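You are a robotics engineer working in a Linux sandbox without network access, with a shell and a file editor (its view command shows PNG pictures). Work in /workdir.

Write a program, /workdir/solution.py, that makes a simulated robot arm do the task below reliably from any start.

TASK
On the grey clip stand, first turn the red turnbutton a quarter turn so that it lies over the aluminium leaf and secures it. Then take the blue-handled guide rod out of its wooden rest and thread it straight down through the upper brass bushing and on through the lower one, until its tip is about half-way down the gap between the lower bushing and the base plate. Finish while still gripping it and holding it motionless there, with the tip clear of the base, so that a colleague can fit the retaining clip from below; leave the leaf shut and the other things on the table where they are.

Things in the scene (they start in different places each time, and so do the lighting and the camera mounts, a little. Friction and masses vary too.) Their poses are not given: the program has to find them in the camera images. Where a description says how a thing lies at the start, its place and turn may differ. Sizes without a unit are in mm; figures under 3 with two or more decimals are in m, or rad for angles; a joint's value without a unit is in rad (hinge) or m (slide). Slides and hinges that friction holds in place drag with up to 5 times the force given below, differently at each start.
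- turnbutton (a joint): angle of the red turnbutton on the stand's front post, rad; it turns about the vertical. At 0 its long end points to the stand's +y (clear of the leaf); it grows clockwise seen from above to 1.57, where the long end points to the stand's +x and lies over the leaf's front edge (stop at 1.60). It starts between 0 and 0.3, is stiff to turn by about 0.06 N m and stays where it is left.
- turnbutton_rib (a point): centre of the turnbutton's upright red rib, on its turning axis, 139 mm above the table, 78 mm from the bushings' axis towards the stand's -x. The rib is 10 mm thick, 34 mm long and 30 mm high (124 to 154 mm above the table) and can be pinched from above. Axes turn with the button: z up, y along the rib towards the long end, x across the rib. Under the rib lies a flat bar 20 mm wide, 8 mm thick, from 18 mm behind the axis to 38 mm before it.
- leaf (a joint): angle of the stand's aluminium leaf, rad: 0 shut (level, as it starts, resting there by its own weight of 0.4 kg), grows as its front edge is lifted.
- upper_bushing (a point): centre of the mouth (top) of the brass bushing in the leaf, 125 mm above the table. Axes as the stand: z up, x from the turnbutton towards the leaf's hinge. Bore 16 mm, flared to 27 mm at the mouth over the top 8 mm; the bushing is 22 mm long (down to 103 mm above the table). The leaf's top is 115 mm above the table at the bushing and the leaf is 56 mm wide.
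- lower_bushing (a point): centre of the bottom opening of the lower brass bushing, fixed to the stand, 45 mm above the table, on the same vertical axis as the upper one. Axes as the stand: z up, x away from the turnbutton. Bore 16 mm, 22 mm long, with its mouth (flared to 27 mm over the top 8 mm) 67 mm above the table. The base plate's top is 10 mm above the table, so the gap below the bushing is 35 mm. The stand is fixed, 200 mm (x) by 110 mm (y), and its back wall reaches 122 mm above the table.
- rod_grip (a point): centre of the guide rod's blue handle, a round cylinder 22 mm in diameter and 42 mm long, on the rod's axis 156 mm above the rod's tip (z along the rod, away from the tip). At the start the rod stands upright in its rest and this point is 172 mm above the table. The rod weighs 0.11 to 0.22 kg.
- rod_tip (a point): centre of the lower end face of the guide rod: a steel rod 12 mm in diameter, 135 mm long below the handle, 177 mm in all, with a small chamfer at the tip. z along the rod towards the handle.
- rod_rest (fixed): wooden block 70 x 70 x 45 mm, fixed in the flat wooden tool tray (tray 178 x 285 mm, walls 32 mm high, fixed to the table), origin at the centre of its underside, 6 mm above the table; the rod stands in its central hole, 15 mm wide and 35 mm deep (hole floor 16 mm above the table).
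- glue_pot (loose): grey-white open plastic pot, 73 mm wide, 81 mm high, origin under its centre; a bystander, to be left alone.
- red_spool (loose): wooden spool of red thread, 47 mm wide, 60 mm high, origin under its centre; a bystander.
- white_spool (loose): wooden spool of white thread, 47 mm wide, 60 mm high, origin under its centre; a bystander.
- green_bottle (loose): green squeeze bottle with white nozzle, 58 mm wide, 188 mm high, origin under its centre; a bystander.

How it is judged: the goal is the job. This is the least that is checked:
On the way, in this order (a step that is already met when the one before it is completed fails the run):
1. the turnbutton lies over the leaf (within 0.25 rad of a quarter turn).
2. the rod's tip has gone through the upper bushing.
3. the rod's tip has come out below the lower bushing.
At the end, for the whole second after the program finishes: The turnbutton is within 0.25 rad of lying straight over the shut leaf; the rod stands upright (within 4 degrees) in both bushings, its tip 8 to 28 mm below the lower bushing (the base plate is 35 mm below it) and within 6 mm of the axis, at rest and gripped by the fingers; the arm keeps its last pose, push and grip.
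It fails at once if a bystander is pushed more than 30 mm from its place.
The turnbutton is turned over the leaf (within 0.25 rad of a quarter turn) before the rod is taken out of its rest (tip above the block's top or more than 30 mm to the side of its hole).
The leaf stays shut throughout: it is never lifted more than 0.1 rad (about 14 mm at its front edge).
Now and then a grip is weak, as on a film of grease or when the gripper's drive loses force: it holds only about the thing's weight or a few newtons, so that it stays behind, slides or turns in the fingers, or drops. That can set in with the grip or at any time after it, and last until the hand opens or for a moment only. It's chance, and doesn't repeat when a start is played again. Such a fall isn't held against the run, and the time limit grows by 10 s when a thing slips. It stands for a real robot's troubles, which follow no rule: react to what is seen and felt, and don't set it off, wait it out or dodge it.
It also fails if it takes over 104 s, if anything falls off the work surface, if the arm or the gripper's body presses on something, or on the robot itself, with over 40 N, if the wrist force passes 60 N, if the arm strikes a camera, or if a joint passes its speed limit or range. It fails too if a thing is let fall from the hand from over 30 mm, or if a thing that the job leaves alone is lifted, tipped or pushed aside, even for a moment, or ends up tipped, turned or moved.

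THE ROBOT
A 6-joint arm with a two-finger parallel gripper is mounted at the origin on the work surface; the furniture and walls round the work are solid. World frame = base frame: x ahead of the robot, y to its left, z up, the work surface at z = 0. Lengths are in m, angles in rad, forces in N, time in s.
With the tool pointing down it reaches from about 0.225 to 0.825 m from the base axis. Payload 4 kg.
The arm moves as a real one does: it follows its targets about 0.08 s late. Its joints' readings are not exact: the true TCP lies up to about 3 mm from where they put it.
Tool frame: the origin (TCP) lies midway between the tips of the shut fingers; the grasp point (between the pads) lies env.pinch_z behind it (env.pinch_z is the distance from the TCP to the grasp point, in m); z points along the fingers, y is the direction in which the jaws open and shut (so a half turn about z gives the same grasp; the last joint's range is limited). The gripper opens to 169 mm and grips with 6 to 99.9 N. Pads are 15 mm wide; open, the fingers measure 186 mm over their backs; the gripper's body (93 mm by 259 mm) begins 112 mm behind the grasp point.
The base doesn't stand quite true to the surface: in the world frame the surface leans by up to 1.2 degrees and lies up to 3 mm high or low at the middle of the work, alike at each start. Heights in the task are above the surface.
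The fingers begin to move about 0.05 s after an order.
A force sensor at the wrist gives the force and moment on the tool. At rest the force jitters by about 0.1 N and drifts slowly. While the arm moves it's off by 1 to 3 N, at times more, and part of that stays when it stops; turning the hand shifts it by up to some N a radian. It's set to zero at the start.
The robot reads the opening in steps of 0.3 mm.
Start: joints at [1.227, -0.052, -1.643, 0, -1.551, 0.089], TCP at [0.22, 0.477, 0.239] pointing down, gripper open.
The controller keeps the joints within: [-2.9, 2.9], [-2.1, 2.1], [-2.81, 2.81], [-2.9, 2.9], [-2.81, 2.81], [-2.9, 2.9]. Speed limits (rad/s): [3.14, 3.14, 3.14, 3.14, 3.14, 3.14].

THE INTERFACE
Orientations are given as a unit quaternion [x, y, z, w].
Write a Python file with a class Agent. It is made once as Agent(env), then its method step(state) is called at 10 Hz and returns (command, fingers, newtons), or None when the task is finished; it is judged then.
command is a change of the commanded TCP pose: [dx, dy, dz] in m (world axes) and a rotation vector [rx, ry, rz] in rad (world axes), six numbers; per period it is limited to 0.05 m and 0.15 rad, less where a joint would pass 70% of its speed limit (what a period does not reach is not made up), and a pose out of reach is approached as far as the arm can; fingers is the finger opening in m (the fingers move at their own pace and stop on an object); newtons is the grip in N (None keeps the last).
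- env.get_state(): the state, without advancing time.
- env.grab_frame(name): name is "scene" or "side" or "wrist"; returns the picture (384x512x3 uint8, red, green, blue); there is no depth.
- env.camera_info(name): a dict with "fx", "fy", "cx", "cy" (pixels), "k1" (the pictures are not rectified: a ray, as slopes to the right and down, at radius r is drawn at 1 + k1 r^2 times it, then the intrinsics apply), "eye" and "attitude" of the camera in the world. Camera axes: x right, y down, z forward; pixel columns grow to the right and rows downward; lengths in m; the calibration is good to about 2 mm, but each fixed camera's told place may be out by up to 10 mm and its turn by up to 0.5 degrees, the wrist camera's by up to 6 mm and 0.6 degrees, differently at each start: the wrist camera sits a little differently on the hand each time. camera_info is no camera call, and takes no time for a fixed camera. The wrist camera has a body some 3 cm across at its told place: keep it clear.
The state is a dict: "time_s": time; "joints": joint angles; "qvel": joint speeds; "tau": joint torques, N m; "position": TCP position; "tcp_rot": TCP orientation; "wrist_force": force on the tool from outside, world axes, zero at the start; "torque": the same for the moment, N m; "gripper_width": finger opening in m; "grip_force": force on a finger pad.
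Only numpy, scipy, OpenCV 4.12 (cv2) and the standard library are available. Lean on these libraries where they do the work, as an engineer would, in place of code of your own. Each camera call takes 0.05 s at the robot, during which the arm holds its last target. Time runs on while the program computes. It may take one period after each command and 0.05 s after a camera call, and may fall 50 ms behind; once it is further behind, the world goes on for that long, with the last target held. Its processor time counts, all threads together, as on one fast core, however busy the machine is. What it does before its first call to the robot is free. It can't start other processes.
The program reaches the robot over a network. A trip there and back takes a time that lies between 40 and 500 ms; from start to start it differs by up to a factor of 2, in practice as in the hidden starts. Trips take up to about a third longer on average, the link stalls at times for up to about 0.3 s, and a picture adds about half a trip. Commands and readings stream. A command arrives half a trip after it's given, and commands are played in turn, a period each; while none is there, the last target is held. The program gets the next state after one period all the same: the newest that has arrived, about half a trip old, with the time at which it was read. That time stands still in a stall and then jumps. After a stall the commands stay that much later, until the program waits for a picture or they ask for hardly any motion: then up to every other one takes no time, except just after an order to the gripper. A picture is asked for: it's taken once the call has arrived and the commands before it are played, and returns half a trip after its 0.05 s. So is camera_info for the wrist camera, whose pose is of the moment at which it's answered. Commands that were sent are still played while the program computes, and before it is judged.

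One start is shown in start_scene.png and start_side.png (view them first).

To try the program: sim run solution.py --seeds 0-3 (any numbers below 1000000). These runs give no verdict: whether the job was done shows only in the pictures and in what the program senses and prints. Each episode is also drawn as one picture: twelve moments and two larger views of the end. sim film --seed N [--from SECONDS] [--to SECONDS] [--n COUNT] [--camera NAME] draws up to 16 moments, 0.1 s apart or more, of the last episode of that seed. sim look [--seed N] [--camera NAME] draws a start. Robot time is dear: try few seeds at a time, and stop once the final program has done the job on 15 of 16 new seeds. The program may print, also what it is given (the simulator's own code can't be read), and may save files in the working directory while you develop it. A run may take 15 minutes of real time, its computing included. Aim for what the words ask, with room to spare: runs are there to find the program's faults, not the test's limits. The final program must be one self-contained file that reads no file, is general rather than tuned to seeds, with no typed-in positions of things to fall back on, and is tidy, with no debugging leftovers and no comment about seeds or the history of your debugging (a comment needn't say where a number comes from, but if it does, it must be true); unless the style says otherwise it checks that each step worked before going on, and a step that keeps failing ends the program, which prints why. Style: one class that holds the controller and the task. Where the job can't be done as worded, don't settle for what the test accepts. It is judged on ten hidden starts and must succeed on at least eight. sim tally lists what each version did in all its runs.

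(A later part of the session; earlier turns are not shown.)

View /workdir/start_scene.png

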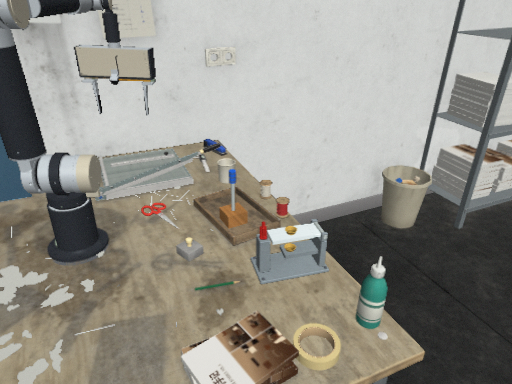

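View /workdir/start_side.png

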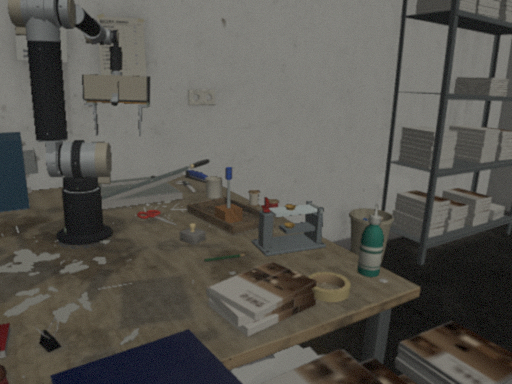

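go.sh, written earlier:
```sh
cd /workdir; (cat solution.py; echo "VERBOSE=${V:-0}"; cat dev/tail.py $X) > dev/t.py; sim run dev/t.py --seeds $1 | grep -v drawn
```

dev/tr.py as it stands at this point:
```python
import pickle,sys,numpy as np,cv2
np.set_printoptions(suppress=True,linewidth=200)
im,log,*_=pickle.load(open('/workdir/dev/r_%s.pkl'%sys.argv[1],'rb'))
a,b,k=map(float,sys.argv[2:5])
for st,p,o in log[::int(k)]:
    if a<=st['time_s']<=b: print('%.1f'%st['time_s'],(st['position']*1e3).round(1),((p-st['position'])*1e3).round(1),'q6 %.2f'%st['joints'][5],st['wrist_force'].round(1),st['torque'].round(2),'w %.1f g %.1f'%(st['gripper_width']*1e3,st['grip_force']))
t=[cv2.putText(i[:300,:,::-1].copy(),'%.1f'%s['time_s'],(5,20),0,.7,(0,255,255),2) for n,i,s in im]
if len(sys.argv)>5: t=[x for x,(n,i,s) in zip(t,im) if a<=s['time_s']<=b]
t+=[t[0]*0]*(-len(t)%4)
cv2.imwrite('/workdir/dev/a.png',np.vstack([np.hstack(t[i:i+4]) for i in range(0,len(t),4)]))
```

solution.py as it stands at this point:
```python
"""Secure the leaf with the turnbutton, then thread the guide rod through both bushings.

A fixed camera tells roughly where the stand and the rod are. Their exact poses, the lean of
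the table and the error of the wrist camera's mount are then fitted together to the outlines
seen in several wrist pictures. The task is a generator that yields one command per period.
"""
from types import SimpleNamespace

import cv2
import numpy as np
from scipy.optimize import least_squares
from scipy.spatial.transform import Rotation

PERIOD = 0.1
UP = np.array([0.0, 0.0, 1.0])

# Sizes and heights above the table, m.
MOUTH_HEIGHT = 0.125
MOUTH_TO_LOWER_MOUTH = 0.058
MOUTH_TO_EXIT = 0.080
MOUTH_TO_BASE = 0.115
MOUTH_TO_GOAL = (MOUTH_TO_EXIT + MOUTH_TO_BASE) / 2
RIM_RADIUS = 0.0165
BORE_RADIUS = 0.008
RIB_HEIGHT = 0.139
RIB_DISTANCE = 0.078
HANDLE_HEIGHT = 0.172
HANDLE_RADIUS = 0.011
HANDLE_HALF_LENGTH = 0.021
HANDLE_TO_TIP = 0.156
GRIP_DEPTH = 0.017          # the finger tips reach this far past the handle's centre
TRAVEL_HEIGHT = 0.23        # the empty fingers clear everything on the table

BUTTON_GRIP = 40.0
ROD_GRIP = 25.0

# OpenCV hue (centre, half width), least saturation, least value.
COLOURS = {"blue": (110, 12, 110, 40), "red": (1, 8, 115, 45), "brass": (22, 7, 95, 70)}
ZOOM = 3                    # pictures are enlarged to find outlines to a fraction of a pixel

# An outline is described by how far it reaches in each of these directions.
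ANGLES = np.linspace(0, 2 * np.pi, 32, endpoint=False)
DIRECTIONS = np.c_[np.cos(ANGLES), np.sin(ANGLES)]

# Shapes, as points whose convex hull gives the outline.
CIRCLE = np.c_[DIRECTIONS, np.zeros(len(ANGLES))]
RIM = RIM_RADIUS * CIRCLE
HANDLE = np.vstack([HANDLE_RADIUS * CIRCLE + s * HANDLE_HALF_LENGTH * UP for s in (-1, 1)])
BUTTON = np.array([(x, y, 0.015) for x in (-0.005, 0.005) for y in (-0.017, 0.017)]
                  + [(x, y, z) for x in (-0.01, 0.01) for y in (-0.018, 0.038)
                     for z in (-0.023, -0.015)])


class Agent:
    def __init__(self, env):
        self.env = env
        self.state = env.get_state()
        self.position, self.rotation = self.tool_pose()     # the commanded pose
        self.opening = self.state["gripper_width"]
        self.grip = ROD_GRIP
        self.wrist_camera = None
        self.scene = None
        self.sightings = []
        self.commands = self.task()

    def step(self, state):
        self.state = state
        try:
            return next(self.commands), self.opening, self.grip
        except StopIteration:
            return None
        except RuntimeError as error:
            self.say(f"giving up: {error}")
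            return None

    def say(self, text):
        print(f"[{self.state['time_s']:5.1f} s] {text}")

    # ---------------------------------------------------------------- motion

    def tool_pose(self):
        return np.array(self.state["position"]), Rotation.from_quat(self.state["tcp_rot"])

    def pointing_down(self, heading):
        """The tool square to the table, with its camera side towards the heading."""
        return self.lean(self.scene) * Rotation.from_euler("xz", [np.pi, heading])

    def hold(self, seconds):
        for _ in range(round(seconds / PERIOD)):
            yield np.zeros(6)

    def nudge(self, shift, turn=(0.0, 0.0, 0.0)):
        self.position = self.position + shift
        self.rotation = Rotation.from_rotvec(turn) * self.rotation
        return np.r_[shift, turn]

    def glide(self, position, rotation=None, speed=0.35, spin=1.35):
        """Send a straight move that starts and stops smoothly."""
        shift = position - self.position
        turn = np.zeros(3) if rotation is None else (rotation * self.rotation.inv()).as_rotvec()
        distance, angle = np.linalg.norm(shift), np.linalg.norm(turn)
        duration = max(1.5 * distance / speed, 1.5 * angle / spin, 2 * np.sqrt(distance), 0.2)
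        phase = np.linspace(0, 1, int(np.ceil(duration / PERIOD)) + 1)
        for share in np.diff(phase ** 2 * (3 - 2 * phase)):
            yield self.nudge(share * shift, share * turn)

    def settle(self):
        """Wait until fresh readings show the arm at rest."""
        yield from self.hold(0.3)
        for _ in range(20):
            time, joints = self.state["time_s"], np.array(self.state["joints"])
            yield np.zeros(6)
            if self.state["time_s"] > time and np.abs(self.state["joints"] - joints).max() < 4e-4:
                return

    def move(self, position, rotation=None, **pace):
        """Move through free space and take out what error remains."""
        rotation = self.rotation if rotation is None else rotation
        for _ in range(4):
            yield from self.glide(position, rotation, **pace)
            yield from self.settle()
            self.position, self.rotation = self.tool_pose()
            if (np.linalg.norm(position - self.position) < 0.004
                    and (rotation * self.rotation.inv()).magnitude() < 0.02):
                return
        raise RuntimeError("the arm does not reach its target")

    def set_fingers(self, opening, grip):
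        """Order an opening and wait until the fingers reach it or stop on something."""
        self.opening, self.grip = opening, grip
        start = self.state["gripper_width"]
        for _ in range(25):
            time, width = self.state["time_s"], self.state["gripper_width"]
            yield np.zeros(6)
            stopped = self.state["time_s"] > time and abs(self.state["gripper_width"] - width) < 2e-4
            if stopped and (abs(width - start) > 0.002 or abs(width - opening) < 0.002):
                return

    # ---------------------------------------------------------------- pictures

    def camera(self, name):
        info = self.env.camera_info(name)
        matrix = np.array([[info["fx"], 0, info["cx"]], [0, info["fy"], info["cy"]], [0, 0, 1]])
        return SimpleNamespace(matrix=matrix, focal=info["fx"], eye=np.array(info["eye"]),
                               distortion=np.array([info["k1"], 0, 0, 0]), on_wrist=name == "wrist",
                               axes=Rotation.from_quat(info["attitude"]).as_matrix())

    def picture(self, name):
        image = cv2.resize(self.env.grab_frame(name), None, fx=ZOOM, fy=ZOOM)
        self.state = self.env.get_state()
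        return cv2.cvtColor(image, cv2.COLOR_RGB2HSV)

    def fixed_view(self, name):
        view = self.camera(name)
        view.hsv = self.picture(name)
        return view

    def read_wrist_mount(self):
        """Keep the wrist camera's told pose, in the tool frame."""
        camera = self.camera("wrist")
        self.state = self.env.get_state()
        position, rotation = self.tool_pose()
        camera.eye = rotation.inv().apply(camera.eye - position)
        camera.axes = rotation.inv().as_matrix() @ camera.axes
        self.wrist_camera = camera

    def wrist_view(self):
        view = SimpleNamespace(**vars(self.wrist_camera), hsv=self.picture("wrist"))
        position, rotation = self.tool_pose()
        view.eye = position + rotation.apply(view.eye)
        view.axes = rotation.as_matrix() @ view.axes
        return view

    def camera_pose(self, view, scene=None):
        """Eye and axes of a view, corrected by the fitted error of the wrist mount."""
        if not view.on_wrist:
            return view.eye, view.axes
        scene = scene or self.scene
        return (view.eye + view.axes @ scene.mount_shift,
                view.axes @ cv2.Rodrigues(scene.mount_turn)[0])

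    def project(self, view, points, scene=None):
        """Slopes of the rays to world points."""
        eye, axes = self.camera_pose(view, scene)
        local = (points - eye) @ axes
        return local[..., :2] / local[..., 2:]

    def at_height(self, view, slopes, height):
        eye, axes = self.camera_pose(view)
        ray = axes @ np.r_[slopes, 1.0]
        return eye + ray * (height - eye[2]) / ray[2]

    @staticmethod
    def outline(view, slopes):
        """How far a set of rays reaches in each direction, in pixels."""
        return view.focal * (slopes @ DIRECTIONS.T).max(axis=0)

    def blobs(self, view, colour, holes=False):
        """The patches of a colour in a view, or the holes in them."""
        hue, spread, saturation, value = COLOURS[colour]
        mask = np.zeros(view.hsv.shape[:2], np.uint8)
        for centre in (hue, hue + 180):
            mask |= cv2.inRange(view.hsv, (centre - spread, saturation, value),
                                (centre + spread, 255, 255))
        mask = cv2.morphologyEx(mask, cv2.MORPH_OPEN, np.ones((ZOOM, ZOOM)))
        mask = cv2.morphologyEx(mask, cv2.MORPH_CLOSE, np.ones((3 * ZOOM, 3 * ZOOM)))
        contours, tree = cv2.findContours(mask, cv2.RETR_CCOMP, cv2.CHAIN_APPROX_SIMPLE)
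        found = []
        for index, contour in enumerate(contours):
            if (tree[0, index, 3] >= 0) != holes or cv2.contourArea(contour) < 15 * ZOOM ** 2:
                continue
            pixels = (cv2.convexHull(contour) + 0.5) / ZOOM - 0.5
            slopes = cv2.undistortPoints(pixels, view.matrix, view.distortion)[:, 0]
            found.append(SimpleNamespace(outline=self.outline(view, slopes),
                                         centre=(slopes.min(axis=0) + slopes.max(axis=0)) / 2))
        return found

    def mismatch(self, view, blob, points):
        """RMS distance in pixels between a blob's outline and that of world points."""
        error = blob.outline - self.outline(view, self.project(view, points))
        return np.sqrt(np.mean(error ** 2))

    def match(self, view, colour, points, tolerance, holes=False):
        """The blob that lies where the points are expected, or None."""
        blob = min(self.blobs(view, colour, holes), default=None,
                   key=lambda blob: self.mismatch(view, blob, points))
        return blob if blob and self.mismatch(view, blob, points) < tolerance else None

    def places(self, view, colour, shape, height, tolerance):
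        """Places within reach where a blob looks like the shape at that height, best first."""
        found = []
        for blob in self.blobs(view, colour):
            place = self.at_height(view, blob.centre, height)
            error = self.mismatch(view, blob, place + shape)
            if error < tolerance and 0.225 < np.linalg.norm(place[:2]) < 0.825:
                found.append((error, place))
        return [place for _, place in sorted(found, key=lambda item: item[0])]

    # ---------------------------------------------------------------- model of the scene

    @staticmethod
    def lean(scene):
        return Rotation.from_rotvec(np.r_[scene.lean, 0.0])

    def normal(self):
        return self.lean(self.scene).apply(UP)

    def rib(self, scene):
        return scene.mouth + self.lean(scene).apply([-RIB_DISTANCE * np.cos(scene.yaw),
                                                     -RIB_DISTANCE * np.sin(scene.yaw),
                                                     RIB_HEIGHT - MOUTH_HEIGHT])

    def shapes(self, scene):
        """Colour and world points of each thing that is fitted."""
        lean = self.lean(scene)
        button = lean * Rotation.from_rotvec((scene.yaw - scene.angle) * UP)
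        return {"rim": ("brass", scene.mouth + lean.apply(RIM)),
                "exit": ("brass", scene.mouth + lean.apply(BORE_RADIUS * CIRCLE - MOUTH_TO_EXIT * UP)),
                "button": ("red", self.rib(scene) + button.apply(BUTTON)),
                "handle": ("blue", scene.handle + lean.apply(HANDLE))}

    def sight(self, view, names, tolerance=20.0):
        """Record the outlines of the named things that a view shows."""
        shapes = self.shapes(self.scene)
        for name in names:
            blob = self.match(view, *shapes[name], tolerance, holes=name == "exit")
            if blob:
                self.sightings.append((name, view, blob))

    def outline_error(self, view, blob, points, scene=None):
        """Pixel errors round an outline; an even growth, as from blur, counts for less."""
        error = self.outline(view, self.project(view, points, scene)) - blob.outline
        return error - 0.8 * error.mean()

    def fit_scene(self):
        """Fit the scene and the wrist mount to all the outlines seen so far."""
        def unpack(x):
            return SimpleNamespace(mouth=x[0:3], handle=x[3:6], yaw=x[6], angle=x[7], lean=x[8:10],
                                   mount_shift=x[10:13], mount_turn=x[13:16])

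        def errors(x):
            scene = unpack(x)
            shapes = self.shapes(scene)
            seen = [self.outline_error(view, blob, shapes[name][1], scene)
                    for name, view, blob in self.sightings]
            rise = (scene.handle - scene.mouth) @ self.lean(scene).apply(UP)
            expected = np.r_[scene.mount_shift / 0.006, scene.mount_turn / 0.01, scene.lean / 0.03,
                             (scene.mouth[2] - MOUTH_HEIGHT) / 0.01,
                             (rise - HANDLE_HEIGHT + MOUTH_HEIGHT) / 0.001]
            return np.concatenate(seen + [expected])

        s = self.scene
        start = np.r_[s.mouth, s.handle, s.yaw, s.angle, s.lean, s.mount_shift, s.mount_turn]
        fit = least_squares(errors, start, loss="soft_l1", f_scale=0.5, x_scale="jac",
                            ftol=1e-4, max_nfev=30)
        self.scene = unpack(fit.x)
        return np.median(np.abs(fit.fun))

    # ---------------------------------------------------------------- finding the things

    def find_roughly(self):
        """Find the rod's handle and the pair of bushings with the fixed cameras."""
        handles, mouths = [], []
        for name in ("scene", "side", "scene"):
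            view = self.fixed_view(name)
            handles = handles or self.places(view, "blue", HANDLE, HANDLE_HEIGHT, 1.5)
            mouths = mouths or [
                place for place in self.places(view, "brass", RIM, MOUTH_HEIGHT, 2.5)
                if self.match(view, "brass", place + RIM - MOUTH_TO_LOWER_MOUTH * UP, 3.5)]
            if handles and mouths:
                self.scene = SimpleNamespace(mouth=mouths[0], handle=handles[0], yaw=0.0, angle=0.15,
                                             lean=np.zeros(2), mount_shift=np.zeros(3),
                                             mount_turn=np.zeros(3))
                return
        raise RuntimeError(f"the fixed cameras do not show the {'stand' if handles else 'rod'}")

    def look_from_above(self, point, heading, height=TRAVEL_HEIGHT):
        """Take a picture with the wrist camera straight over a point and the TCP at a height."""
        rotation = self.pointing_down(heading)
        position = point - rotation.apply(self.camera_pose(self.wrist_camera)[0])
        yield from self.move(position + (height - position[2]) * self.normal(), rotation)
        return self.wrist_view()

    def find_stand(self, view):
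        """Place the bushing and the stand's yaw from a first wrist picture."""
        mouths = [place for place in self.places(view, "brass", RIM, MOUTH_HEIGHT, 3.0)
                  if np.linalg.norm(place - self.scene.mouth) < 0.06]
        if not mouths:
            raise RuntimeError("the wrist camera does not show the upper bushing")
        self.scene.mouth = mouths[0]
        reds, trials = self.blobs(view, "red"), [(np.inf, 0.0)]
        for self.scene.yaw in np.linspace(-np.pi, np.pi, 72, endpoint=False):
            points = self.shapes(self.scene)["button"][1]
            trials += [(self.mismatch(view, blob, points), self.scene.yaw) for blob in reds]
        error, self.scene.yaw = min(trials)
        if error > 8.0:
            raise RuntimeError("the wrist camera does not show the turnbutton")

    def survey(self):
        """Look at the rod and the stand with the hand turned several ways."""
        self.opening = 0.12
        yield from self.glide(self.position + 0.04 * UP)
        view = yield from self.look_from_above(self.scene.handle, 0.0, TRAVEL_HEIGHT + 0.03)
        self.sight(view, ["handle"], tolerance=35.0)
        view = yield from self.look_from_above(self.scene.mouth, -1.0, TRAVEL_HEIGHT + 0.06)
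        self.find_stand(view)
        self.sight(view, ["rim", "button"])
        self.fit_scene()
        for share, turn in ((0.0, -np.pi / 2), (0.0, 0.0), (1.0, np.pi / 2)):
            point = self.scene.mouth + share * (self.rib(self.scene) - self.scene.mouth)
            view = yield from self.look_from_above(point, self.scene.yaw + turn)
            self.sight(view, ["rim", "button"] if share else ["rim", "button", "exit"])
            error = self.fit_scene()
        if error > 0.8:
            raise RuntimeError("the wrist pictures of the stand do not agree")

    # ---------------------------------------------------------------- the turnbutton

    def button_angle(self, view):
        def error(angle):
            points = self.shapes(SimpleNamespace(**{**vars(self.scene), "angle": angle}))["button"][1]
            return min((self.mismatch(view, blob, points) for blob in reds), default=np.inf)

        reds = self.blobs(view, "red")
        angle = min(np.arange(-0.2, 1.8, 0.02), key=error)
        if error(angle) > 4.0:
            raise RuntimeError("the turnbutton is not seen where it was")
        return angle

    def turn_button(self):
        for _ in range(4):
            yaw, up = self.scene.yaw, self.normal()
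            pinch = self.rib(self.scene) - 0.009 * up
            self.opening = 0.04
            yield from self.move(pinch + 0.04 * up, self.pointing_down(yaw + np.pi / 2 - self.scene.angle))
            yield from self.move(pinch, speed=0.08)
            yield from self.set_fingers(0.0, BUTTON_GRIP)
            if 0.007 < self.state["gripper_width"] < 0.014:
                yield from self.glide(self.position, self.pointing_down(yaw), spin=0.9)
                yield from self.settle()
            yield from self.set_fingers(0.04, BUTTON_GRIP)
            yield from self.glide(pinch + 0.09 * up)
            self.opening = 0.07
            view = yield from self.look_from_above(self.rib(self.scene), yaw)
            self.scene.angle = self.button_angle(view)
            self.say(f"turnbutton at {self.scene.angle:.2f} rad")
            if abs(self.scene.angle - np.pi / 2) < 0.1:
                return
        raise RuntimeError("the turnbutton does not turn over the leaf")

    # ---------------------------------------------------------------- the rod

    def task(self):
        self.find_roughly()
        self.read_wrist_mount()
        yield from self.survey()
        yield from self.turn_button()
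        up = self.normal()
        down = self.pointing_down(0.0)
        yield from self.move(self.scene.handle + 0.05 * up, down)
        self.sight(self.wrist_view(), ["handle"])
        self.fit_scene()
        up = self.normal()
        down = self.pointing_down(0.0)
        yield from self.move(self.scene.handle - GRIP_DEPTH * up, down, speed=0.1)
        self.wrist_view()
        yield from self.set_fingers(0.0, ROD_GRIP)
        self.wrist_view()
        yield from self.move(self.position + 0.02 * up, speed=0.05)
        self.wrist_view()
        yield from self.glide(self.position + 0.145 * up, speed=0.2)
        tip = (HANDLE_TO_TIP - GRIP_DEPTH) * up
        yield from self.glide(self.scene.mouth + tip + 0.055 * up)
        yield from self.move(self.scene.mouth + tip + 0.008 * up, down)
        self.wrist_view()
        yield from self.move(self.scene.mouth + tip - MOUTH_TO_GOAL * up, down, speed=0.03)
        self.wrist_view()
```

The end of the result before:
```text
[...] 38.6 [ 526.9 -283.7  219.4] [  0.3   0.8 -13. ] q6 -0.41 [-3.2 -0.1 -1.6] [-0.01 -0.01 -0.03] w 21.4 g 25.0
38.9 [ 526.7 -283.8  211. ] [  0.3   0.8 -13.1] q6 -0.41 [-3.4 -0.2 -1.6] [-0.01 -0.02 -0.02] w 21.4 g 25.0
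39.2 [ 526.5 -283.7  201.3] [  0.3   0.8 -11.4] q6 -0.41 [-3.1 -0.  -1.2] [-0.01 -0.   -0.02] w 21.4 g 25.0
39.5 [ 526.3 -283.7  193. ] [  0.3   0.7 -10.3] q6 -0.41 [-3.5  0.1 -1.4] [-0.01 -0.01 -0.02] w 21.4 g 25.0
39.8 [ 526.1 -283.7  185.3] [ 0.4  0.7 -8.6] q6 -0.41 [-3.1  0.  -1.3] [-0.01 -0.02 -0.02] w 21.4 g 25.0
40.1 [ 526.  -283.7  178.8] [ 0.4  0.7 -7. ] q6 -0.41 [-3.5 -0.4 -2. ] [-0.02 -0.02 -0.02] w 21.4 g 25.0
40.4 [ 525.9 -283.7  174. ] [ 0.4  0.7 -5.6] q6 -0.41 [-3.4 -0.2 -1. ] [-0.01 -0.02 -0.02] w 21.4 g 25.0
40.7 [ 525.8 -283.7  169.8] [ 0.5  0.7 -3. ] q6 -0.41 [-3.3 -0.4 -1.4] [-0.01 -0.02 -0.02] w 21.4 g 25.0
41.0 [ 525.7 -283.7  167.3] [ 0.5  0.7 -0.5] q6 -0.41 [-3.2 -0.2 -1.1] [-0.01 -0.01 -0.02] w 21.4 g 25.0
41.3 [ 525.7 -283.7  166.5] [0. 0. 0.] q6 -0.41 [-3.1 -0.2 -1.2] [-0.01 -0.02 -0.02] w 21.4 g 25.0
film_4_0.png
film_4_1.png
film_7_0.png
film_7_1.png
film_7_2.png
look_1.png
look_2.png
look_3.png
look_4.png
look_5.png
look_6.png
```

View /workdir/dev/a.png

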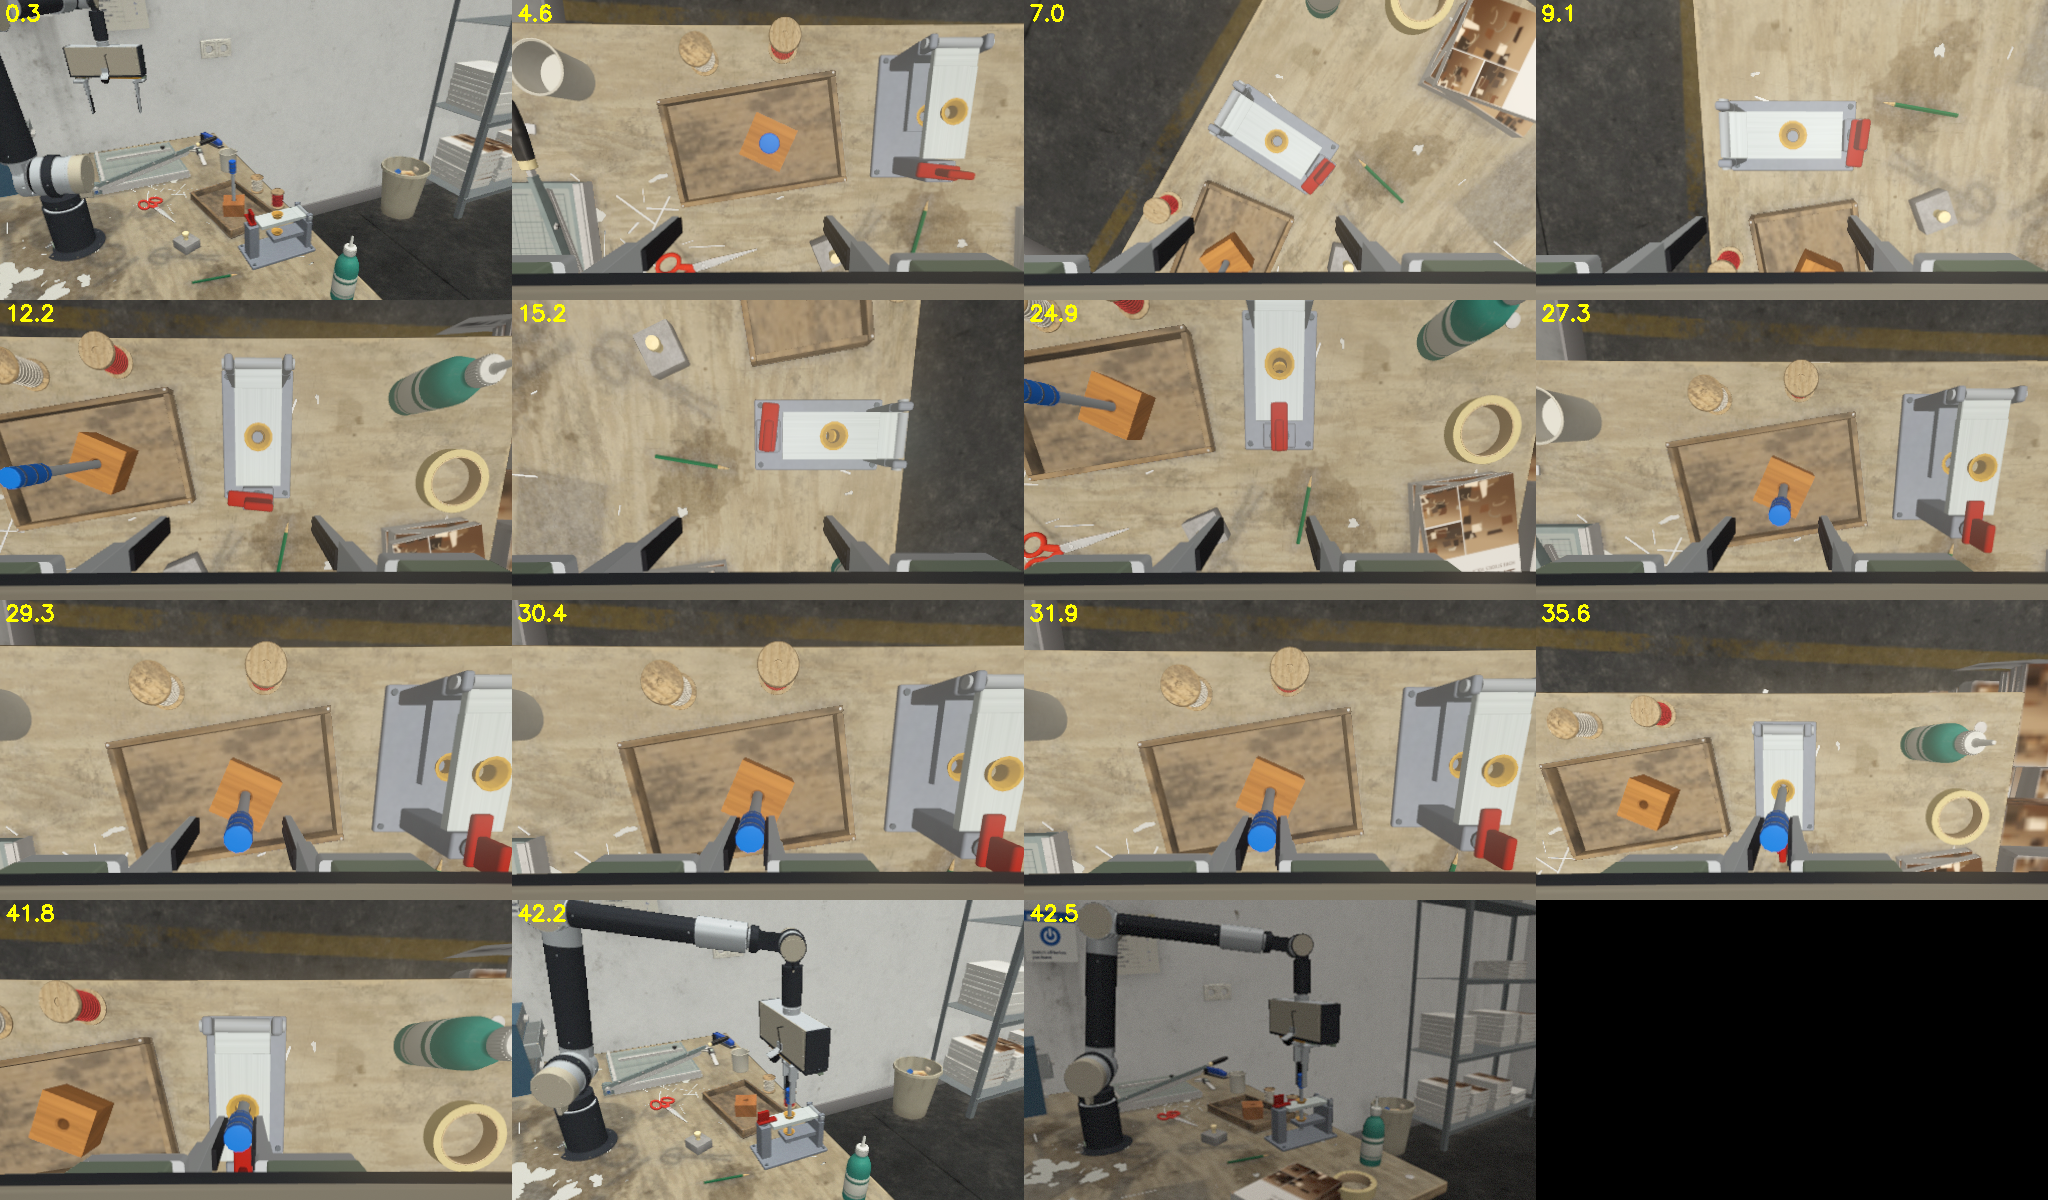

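```bash
cd /workdir; python3 - <<'E'
s=open('solution.py').read()
s=s[:s.index("    def task(self):")]
s+='''    def holding(self):
        return abs(self.state["gripper_width"] - 2 * HANDLE_RADIUS) < 0.004

    def rod_in_hand(self, slide, swing):
        """Handle centre and rod rotation in the tool frame, after slipping between the pads."""
        return (slide - GRIP_DEPTH) * UP, Rotation.from_euler("y", swing)

    def held_handle(self, slide, swing):
        position, rotation = self.tool_pose()
        centre, turn = self.rod_in_hand(slide, swing)
        return position + rotation.apply(centre + turn.apply(HANDLE))

    def pose_for_tip(self, tip):
        """The tool pose that holds the rod upright with its tip at a point."""
        centre, turn = self.rod_in_hand(*self.slip)
        rotation = self.pointing_down(0.0) * turn.inv()
        return tip - rotation.apply(centre + turn.apply(HANDLE_TO_TIP * UP)), rotation

    def measure_slip(self):
        """See how the rod has slid and swung since it was gripped. False if it is gone."""
        view = self.wrist_view()
        blob = self.match(view, "blue", self.held_handle(*self.slip), 25.0)
        if not blob or not self.holding():
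            return False
        fit = least_squares(
            lambda slip: self.outline_error(view, blob, self.held_handle(*slip)) - self.gripped_outline,
            self.slip, loss="soft_l1", f_scale=0.5, x_scale=SLIP_NOISE)
        self.slip = np.where(np.abs(fit.x) > SLIP_NOISE, fit.x, 0.0)
        if self.slip.any():
            self.say(f"the rod has slid {1000 * fit.x[0]:.1f} mm and swung {fit.x[1]:.3f} rad")
        return True

    def grip_is_sound(self):
        return self.measure_slip() and not self.slip.any() and self.state["grip_force"] > ROD_GRIP / 2

    def find_standing_rod(self, seat):
        """Look for the rod standing with its tip at a seat; returns its handle's centre or None."""
        handle = seat + HANDLE_TO_TIP * self.normal()
        self.opening = ROD_OPENING
        yield from self.move(handle + (TRAVEL_HEIGHT - handle[2]) * self.normal(), self.pointing_down(0.0))
        view = self.wrist_view()
        places = self.places(view, "blue", self.lean(self.scene).apply(HANDLE), handle[2], 3.0)
        return next((place for place in places if np.linalg.norm(place - handle) < 0.02), None)

    def grasp_rod(self, seat, handle):
        """Grip the standing rod along its axis and remember how its handle looks in the hand."""
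        axis = (handle - seat) / np.linalg.norm(handle - seat)
        rotation = Rotation.from_rotvec(np.cross(self.normal(), axis)) * self.pointing_down(0.0)
        yield from self.move(handle - GRIP_DEPTH * axis, rotation, speed=0.1)
        yield from self.set_fingers(0.0, ROD_GRIP)
        self.slip = np.zeros(2)
        view = self.wrist_view()
        blob = self.match(view, "blue", self.held_handle(*self.slip), 5.0)
        if not blob or not self.holding():
            return False
        self.gripped_outline = self.outline_error(view, blob, self.held_handle(*self.slip))
        return True

    def aim(self, tip):
        """Bring the tip to a point, making up for any slip. False if the rod is gone."""
        for _ in range(4):
            before = self.slip
            yield from self.move(*self.pose_for_tip(tip), speed=0.15)
            if not self.measure_slip():
                return False
            if (np.abs(self.slip - before) < SLIP_NOISE).all():
                break
        return True

    def lower(self, tip):
        """Lower the tip to the level of a point, giving way sideways. False if blocked or lost."""
        up, goal = self.normal(), self.pose_for_tip(tip)[0]
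        unloaded = np.array(self.state["wrist_force"])
        while (remaining := (self.position - goal) @ up) > 1e-5:
            force = self.state["wrist_force"] - unloaded
            push = force @ up
            side = force - push * up
            pressure = np.linalg.norm(side) + 1e-9
            if not self.holding():
                return False
            if max(push, pressure) > BLOCKED_FORCE:
                yield from self.move(self.tool_pose()[0] + 0.002 * up)
                return False
            give = np.clip(0.00015 * (pressure - 1.2), 0.0, 0.0005) * side / pressure
            speed = THREADING_SPEED / (3.0 if max(push, pressure) > 3.0 else 1.0)
            yield self.nudge(give - min(speed * PERIOD, remaining) * up)
        yield from self.settle()
        return self.holding()

    def set_down(self, seat):
        """Stand the rod on a seat straight below it, so that it can be gripped afresh."""
        if self.holding():
            yield from self.lower(seat + 0.001 * self.normal())
        if self.holding() and (self.position - self.pose_for_tip(seat)[0])[2] > 0.02:
            raise RuntimeError("the rod cannot be set down for a fresh grip")
        yield from self.set_fingers(ROD_OPENING, ROD_GRIP)

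    def draw_from_rest(self, rest):
        """Lift the rod out; if the grip fails on the way, leave it in the rest and return False."""
        up = self.normal()
        yield from self.move(*self.pose_for_tip(rest + 0.02 * up), speed=0.05)
        if not self.grip_is_sound():
            yield from self.set_down(rest)
            return False
        yield from self.move(*self.pose_for_tip(rest + (CARRY_HEIGHT - rest[2]) * up), speed=0.17)
        if self.grip_is_sound():
            return True
        if self.holding():
            yield from self.aim(rest + (REST_DEPTH + 0.015) * up)
        yield from self.set_down(rest)
        return False

    def thread(self, goal):
        """Carry the rod to the stand and lower it through the bushings. False if it is lost."""
        up, mouth = self.normal(), self.scene.mouth
        for _ in range(3):
            for height in (CARRY_HEIGHT - MOUTH_HEIGHT, 0.006):
                if not (yield from self.aim(mouth + height * up)):
                    return False
            if (yield from self.lower(goal)):
                return True
            if not self.holding():
                return False
            self.say("the rod is blocked; drawing it back")
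        raise RuntimeError("the rod does not go through the bushings")

    def place_rod(self):
        up = self.normal()
        goal = self.scene.mouth - MOUTH_TO_GOAL * up
        base = self.scene.mouth - MOUTH_TO_BASE * up
        rest = self.scene.handle - HANDLE_TO_TIP * up
        seat = rest
        for _ in range(6):
            handle = yield from self.find_standing_rod(seat)
            if handle is None:
                raise RuntimeError("the rod has fallen over")
            if not (yield from self.grasp_rod(seat, handle)):
                yield from self.set_fingers(ROD_OPENING, ROD_GRIP)
                continue
            if seat is rest:
                if not (yield from self.draw_from_rest(rest)):
                    self.say("the grip failed at the rest; gripping again")
                    continue
                seat = base
                if not (yield from self.thread(goal)):
                    self.say("the rod slipped out of the hand")
                    yield from self.set_fingers(ROD_OPENING, ROD_GRIP)
                    continue
            else:
                yield from self.move(*self.pose_for_tip(goal), speed=0.03)
            yield from self.hold(0.5)
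            if self.grip_is_sound():
                self.say("the rod is held through both bushings")
                return
            self.say("the grip failed in the bushings; gripping again")
            yield from self.set_down(base)
        raise RuntimeError("the grip on the rod keeps failing")

    def task(self):
        self.find_roughly()
        self.read_wrist_mount()
        yield from self.survey()
        yield from self.turn_button()
        yield from self.place_rod()
'''
s=s.replace('''BUTTON_GRIP = 40.0
ROD_GRIP = 25.0
''','''CARRY_HEIGHT = 0.185        # the carried rod's tip clears the turnbutton
REST_DEPTH = 0.035
ROD_OPENING = 0.08

BUTTON_GRIP = 40.0          # N
ROD_GRIP = 25.0             # N
BLOCKED_FORCE = 8.0         # N
THREADING_SPEED = 0.02      # m/s
SLIP_NOISE = np.array([0.0015, 0.015])      # slide (m) and swing (rad) too small to be trusted
''').replace("table\n\nCARRY","table\nCARRY")
s=s.replace('''        self.sightings = []
''','''        self.sightings = []
        self.slip = np.zeros(2)
        self.gripped_outline = None
''')
s=s.replace('''        mask = cv2.morphologyEx(mask, cv2.MORPH_CLOSE, np.ones((3 * ZOOM, 3 * ZOOM)))
''','''        if not holes:
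            mask = cv2.morphologyEx(mask, cv2.MORPH_CLOSE, np.ones((3 * ZOOM, 3 * ZOOM)))
''')
s=s.replace('''            place = self.at_height(view, blob.centre, height)
''','''            place = self.at_height(view, blob.centre, height)
            slopes = self.project(view, place + shape)
            skew = (slopes.min(axis=0) + slopes.max(axis=0)) / 2 - blob.centre
            place = self.at_height(view, blob.centre - skew, height)
''')
a=s.index("        for share, turn in");b=s.index("            error = self.fit_scene()")
s=s[:a]+'''        for turn in (-np.pi / 2, 0.0, np.pi / 2):
            view = yield from self.look_from_above(self.scene.mouth, self.scene.yaw + turn)
            self.sight(view, ["rim", "button"])
            if turn >= 0:       # by now the camera is near enough the axis to see through both bores
                self.sight(view, ["exit"])
'''+s[b:]
s=s.replace("yield from self.move(*self.pose_for_tip(tip), speed=0.15)","yield from self.move(*self.pose_for_tip(tip), speed=0.28)")
s=s.replace("2 * np.sqrt(distance)","2.8 * np.sqrt(distance)")
open('solution.py','w').write(s)
E
cat >> dev/tail.py <<'E'
_ls=least_squares
def least_squares(f,x,**k):
    r=_ls(f,x,**k)
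    if len(x)==2: print('   slip %.2f mm %.4f rms %.2f'%(r.x[0]*1e3,r.x[1],r.fun.std()))
    return r
E
cat > dev/weak.py <<'E'
import pickle,sys,glob,numpy as np
for i in sys.argv[1:]:
    im,log,*_=pickle.load(open('/workdir/dev/r_%s.pkl'%i,'rb'))
    print(i,[(round(s['time_s'],1),round(s['grip_force'],1),round(s['gripper_width']*1e3)) for s,p,o in log if o==0 and s['gripper_width']<.0225 and s['grip_force']<20])
E
bash dev/go.sh 3-6
```

```text
seed 3: ran (55.95 s, 0.11 s of it while the program computed)
  peaks (forces smoothed over 0.04 s; joint_speed as a share of its limit): {'wrist_N': 2.6, 'joint_speed': 0.45}
  printed:
    id 10110
    [ 29.9 s] turnbutton at 1.58 rad
       slip -0.10 mm -0.0028 rms 0.11
       slip -0.15 mm -0.0044 rms 0.13
       slip -0.33 mm 0.0080 rms 0.16
       slip -0.18 mm -0.0010 rms 0.15
       slip 0.18 mm -0.0036 rms 0.11
    [ 53.2 s] the rod is held through both bushings
    {'mouth': [514.3, -359.9, 124.8], 'handle': [520.1, -84.6, 174.2], 'yaw': -409.6, 'angle': 1580.0, 'lean': [9.0, 11.6], 'mount_shift': [-2.5, 1.0, 0.0], 'mount_turn': [4.3, 6.3, 1.9]}
seed 4: ran (61.58 s, 0.05 s of it while the program computed)
  peaks (forces smoothed over 0.04 s; joint_speed as a share of its limit): {'wrist_N': 5.94, 'joint_speed': 0.46}
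  printed:
    id 10683
    [ 30.0 s] turnbutton at 1.56 rad
       slip 0.35 mm -0.0108 rms 0.18
       slip 0.87 mm -0.0095 rms 0.15
       slip -1.00 mm -0.0164 rms 0.52
    [ 43.8 s] the rod has slid -1.0 mm and swung -0.016 rad
       slip -0.92 mm -0.0181 rms 0.47
    [ 45.6 s] the rod has slid -0.9 mm and swung -0.018 rad
       slip -1.01 mm -0.0209 rms 0.55
    [ 47.5 s] the rod has slid -1.0 mm and swung -0.021 rad
       slip -0.91 mm -0.0295 rms 0.80
    [ 54.4 s] the rod has slid -0.9 mm and swung -0.030 rad
    [ 54.4 s] the grip failed in the bushings; gripping again
    [ 59.0 s] giving up: the rod has fallen over
    {'mouth': [504.0, -351.4, 119.9], 'handle': [492.8, -43.1, 170.0], 'yaw': -957.4, 'angle': 1560.0, 'lean': [9.7, 11.4], 'mount_shift': [-1.1, 3.0, -1.5], 'mount_turn': [5.3, 1.9, 1.6]}
seed 5: ran (55.92 s, 0.11 s of it while the program computed)
  peaks (forces smoothed over 0.04 s; joint_speed as a share of its limit): {'wrist_N': 3.14, 'joint_speed': 0.45}
  printed:
    id 10300
    [ 30.2 s] turnbutton at 1.58 rad
       slip 0.13 mm 0.0005 rms 0.18
       slip 0.24 mm 0.0060 rms 0.18
       slip 0.40 mm 0.0059 rms 0.19
       slip 0.44 mm 0.0073 rms 0.18
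       slip 0.33 mm 0.0043 rms 0.18
    [ 53.0 s] the rod is held through both bushings
    {'mouth': [518.0, -340.7, 121.9], 'handle': [483.3, -47.1, 172.2], 'yaw': -742.0, 'angle': 1580.0, 'lean': [9.8, 12.1], 'mount_shift': [-2.8, 5.1, -1.4], 'mount_turn': [0.9, -0.4, 0.7]}
seed 6: ran (52.76 s, 0.23 s of it while the program computed)
  peaks (forces smoothed over 0.04 s; joint_speed as a share of its limit): {'wrist_N': 5.39, 'joint_speed': 0.45}
  printed:
    id 11494
    [ 28.7 s] turnbutton at 1.60 rad
       slip 0.57 mm 0.0061 rms 0.26
       slip 0.91 mm -0.0009 rms 0.22
       slip 0.71 mm -0.0013 rms 0.19
       slip 0.86 mm 0.0012 rms 0.18
       slip 1.16 mm 0.0083 rms 0.24
    [ 50.3 s] the rod is held through both bushings
    {'mouth': [505.1, -395.1, 127.0], 'handle': [495.9, -24.3, 176.9], 'yaw': -647.5, 'angle': 1600.0, 'lean': [7.7, 12.2], 'mount_shift': [-3.9, 0.7, -1.0], 'mount_turn': [4.8, 2.8, 12.5]}
4 run
```

```bash
cd /workdir; python3 dev/weak.py 9607 11395 9018 10110 10683 10300 11494; cat > dev/h.py <<'E'
import pickle,sys,numpy as np,cv2
sys.path.insert(0,'/workdir'); import solution as S
rows=[]
for id in sys.argv[1:]:
  im,log,*_=pickle.load(open('/workdir/dev/r_%s.pkl'%id,'rb'))
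  w=[i for n,i,s in im if n=='wrist'][6:]
  t=[];m=[]
  for i in (w+[w[-1]*0]*10)[:10]:
    c=cv2.resize(i[165:275,218:268],None,fx=4,fy=4);t.append(c[...,::-1])
    h,sp,sa,va=S.COLOURS['blue'];k=cv2.inRange(cv2.cvtColor(c,cv2.COLOR_RGB2HSV),(h-sp,sa,va),(h+sp,255,255));m.append(np.dstack([k]*3))
  rows+=[np.hstack(t),np.hstack(m)]
cv2.imwrite('/workdir/dev/a.png',np.vstack(rows))
E
python3 dev/h.py 10683; python3 dev/tr.py 10683 40 60 4 | cut -c1-130;  python3 dev/h.py 10683
```

View /workdir/dev/a.png

```text
9607 [(19.3, 0.0, 22), (30.8, 0.5, 22)]
11395 [(18.3, 0.8, 11), (30.5, 7.8, 22), (30.6, 7.8, 22), (30.7, 7.8, 22), (30.8, 7.8, 22)]
9018 [(30.4, 1.3, 22)]
10110 []
10683 []
10300 [(22.9, 0.0, 15)]
11494 []
40.2 [494.6 -44.8 324.1] [ 0.1 -3.1 -0.1] q6 -0.00 [-0.1  2.4 -2. ] [ 0.06 -0.02 -0.03] w 21.4 g 25.0
41.3 [494.6 -44.8 324.1] [  2.4 -64.3  -1.1] q6 -0.00 [ 0.1  3.3 -1.8] [ 0.15 -0.03 -0.02] w 21.4 g 25.0
41.7 [495.5 -83.5 323.6] [   5.4 -129.2   -2.4] q6 -0.08 [-0.9  4.2 -2.2] [ 0.18 -0.01 -0.02] w 21.4 g 25.0
42.1 [ 498.9 -172.   322.2] [   5.6 -138.2   -2.6] q6 -0.25 [ 0.6  1.  -2.7] [ 0.04 -0.02 -0.03] w 21.4 g 25.0
42.5 [ 502.9 -276.3  320.3] [  3.3 -77.1  -1.4] q6 -0.42 [-0.8  3.  -1.4] [ 0.04 -0.01 -0.02] w 21.4 g 25.0
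42.9 [ 505.8 -346.3  318.9] [ 0.4 -7.  -0.1] q6 -0.52 [ 0.   2.4 -1.6] [ 0.02 -0.02 -0.02] w 21.4 g 25.0
43.9 [ 506.4 -353.2  319. ] [ 0.1 -0.2 -0.2] q6 -0.54 [-0.   2.5 -1.8] [ 0.07 -0.02 -0.02] w 21.4 g 25.0
44.3 [ 506.7 -353.2  319.1] [-0.2 -0.2 -0.2] q6 -0.54 [-0.2  2.4 -1.8] [ 0.05 -0.01 -0.02] w 21.4 g 25.0
44.7 [ 506.4 -352.7  318.7] [ 0.1 -0.6  0.2] q6 -0.54 [ 0.1  2.5 -1.7] [ 0.06  0.01 -0.02] w 21.4 g 25.0
45.7 [ 506.4 -353.4  318.8] [ -0.2   0.2 -10.7] q6 -0.54 [-0.1  2.4 -1.6] [ 0.06  0.02 -0.02] w 21.4 g 25.0
46.1 [ 506.5 -353.4  316.4] [ -0.6   0.6 -48.6] q6 -0.54 [-0.4  2.4 -0.4] [ 0.06  0.02 -0.02] w 21.4 g 25.0
46.5 [ 506.1 -352.9  278.6] [ -0.2   0.  -13.8] q6 -0.54 [ 0.   2.8 -1.9] [ 0.04  0.03 -0.02] w 21.4 g 25.0
46.9 [ 506.1 -352.9  264.9] [-0.  0. -2.] q6 -0.54 [ 0.1  2.7 -1.4] [ 0.06  0.02 -0.02] w 21.4 g 25.0
47.9 [ 506.1 -352.9  265. ] [ -0.1   0.1 -10.1] q6 -0.54 [ 0.1  2.6 -1.2] [ 0.07  0.04 -0.02] w 21.4 g 25.0
48.3 [ 505.9 -352.8  257.8] [ -0.1   0.1 -10.9] q6 -0.54 [-0.1  2.4 -1.6] [ 0.07  0.02 -0.02] w 21.4 g 25.0
48.7 [ 505.9 -352.8  249.8] [ -0.1   0.1 -10.9] q6 -0.54 [-0.1  2.7 -1.7] [ 0.06  0.02 -0.02] w 21.4 g 25.0
49.1 [ 505.7 -352.7  241.6] [ -0.    0.1 -10.7] q6 -0.54 [ 0.1  2.8 -1.7] [ 0.08  0.11 -0.02] w 21.4 g 25.0
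49.5 [ 505.6 -352.6  234.1] [ -0.1   0.2 -11.2] q6 -0.54 [-0.1  2.3 -1. ] [ 0.08  0.11 -0.01] w 21.4 g 25.0
49.9 [ 505.5 -352.6  225.7] [ -0.    0.2 -10.8] q6 -0.54 [-0.4  2.5 -1.5] [ 0.08  0.11 -0.02] w 21.4 g 25.0
50.3 [ 505.4 -352.5  218.2] [ -0.    0.2 -11.3] q6 -0.54 [-0.4  2.6 -1.5] [ 0.08  0.11 -0.01] w 21.4 g 25.0
50.7 [ 505.4 -352.5  210.7] [ -0.1   0.2 -11.8] q6 -0.54 [-0.   2.2 -1.9] [ 0.09  0.11 -0.02] w 21.4 g 25.0
51.1 [ 505.3 -352.3  201.9] [ -0.1   0.1 -11. ] q6 -0.54 [ 0.   2.2 -1.4] [ 0.07  0.08 -0.02] w 21.4 g 25.0
51.5 [ 505.3 -352.2  193.9] [ -0.1   0.1 -11. ] q6 -0.54 [-0.1  2.8 -1.7] [ 0.07  0.07 -0.02] w 21.4 g 25.0
51.9 [ 505.1 -352.1  185.8] [ -0.1   0.1 -10.8] q6 -0.54 [ 0.   2.6 -1.2] [ 0.08  0.12 -0.03] w 21.4 g 25.0
52.3 [ 505.  -352.1  177.9] [ -0.1   0.1 -11. ] q6 -0.54 [-0.2  2.5 -1.4] [ 0.08  0.13 -0.02] w 21.4 g 25.0
52.7 [ 505.  -352.   169.9] [-0.1  0.1 -8.6] q6 -0.54 [-0.1  2.4 -1.7] [ 0.07  0.13 -0.02] w 21.4 g 25.0
53.1 [ 504.9 -351.8  162. ] [-0.  -0.1 -0.6] q6 -0.54 [-0.3  2.3 -1.5] [ 0.07  0.12 -0.01] w 21.4 g 25.0
53.5 [ 504.9 -351.8  161.2] [-0.  -0.1  0.2] q6 -0.54 [-0.1  2.5 -1.6] [ 0.09  0.12 -0.02] w 21.4 g 25.0
54.5 [ 504.9 -351.8  161.2] [-0.1 -0.1 -3.8] q6 -0.54 [-0.2  2.4 -1.5] [ 0.1   0.12 -0.01] w 21.4 g 25.0
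54.8 [ 505.1 -351.9  160.5] [ -0.3   0.1 -11.2] q6 -0.54 [-0.5  2.4 -1.2] [ 0.08  0.17 -0.02] w 21.4 g 25.0
55.3 [ 504.8 -351.8  151.9] [-0.1  0.  -7.1] q6 -0.54 [-0.2  2.2 -1.6] [ 0.08  0.13 -0.02] w 21.4 g 25.0
55.7 [ 504.7 -351.7  145. ] [ 0.  -0.  -0.2] q6 -0.54 [-0.3  2.5 -1.8] [ 0.08  0.11 -0.02] w 21.4 g 25.0
56.1 [ 504.7 -351.7  144.7] [ 0.  -0.   0.1] q6 -0.54 [-0.   2.4 -1.7] [ 0.09  0.11 -0.01] w 21.4 g 25.0
56.4 [ 504.8 -351.8  144.8] [-0.1  0.1  0.1] q6 -0.54 [ 0.2  2.3 -0.2] [ 0.06  0.01 -0.02] w 48.6 g 0.0
56.9 [ 504.8 -351.8  144.8] [-0.1  0.   3. ] q6 -0.54 [ 0.2  2.3 -0.3] [ 0.06  0.01 -0.02] w 80.0 g 0.0
57.3 [ 504.8 -351.8  144.8] [ 0.2 -0.4 49.7] q6 -0.54 [ 0.2  2.2 -0.2] [ 0.06  0.01 -0.02] w 80.0 g 0.0
57.7 [ 504.7 -351.3  171.9] [ 0.5 -1.2 58.1] q6 -0.54 [-0.3  2.3 -1. ] [ 0.05 -0.01 -0.02] w 80.0 g 0.0
58.1 [ 505.4 -352.5  223.1] [-0.2 -0.   6.9] q6 -0.54 [0.5 2.6 0.3] [ 0.06 -0.02 -0.03] w 80.0 g 0.0
```

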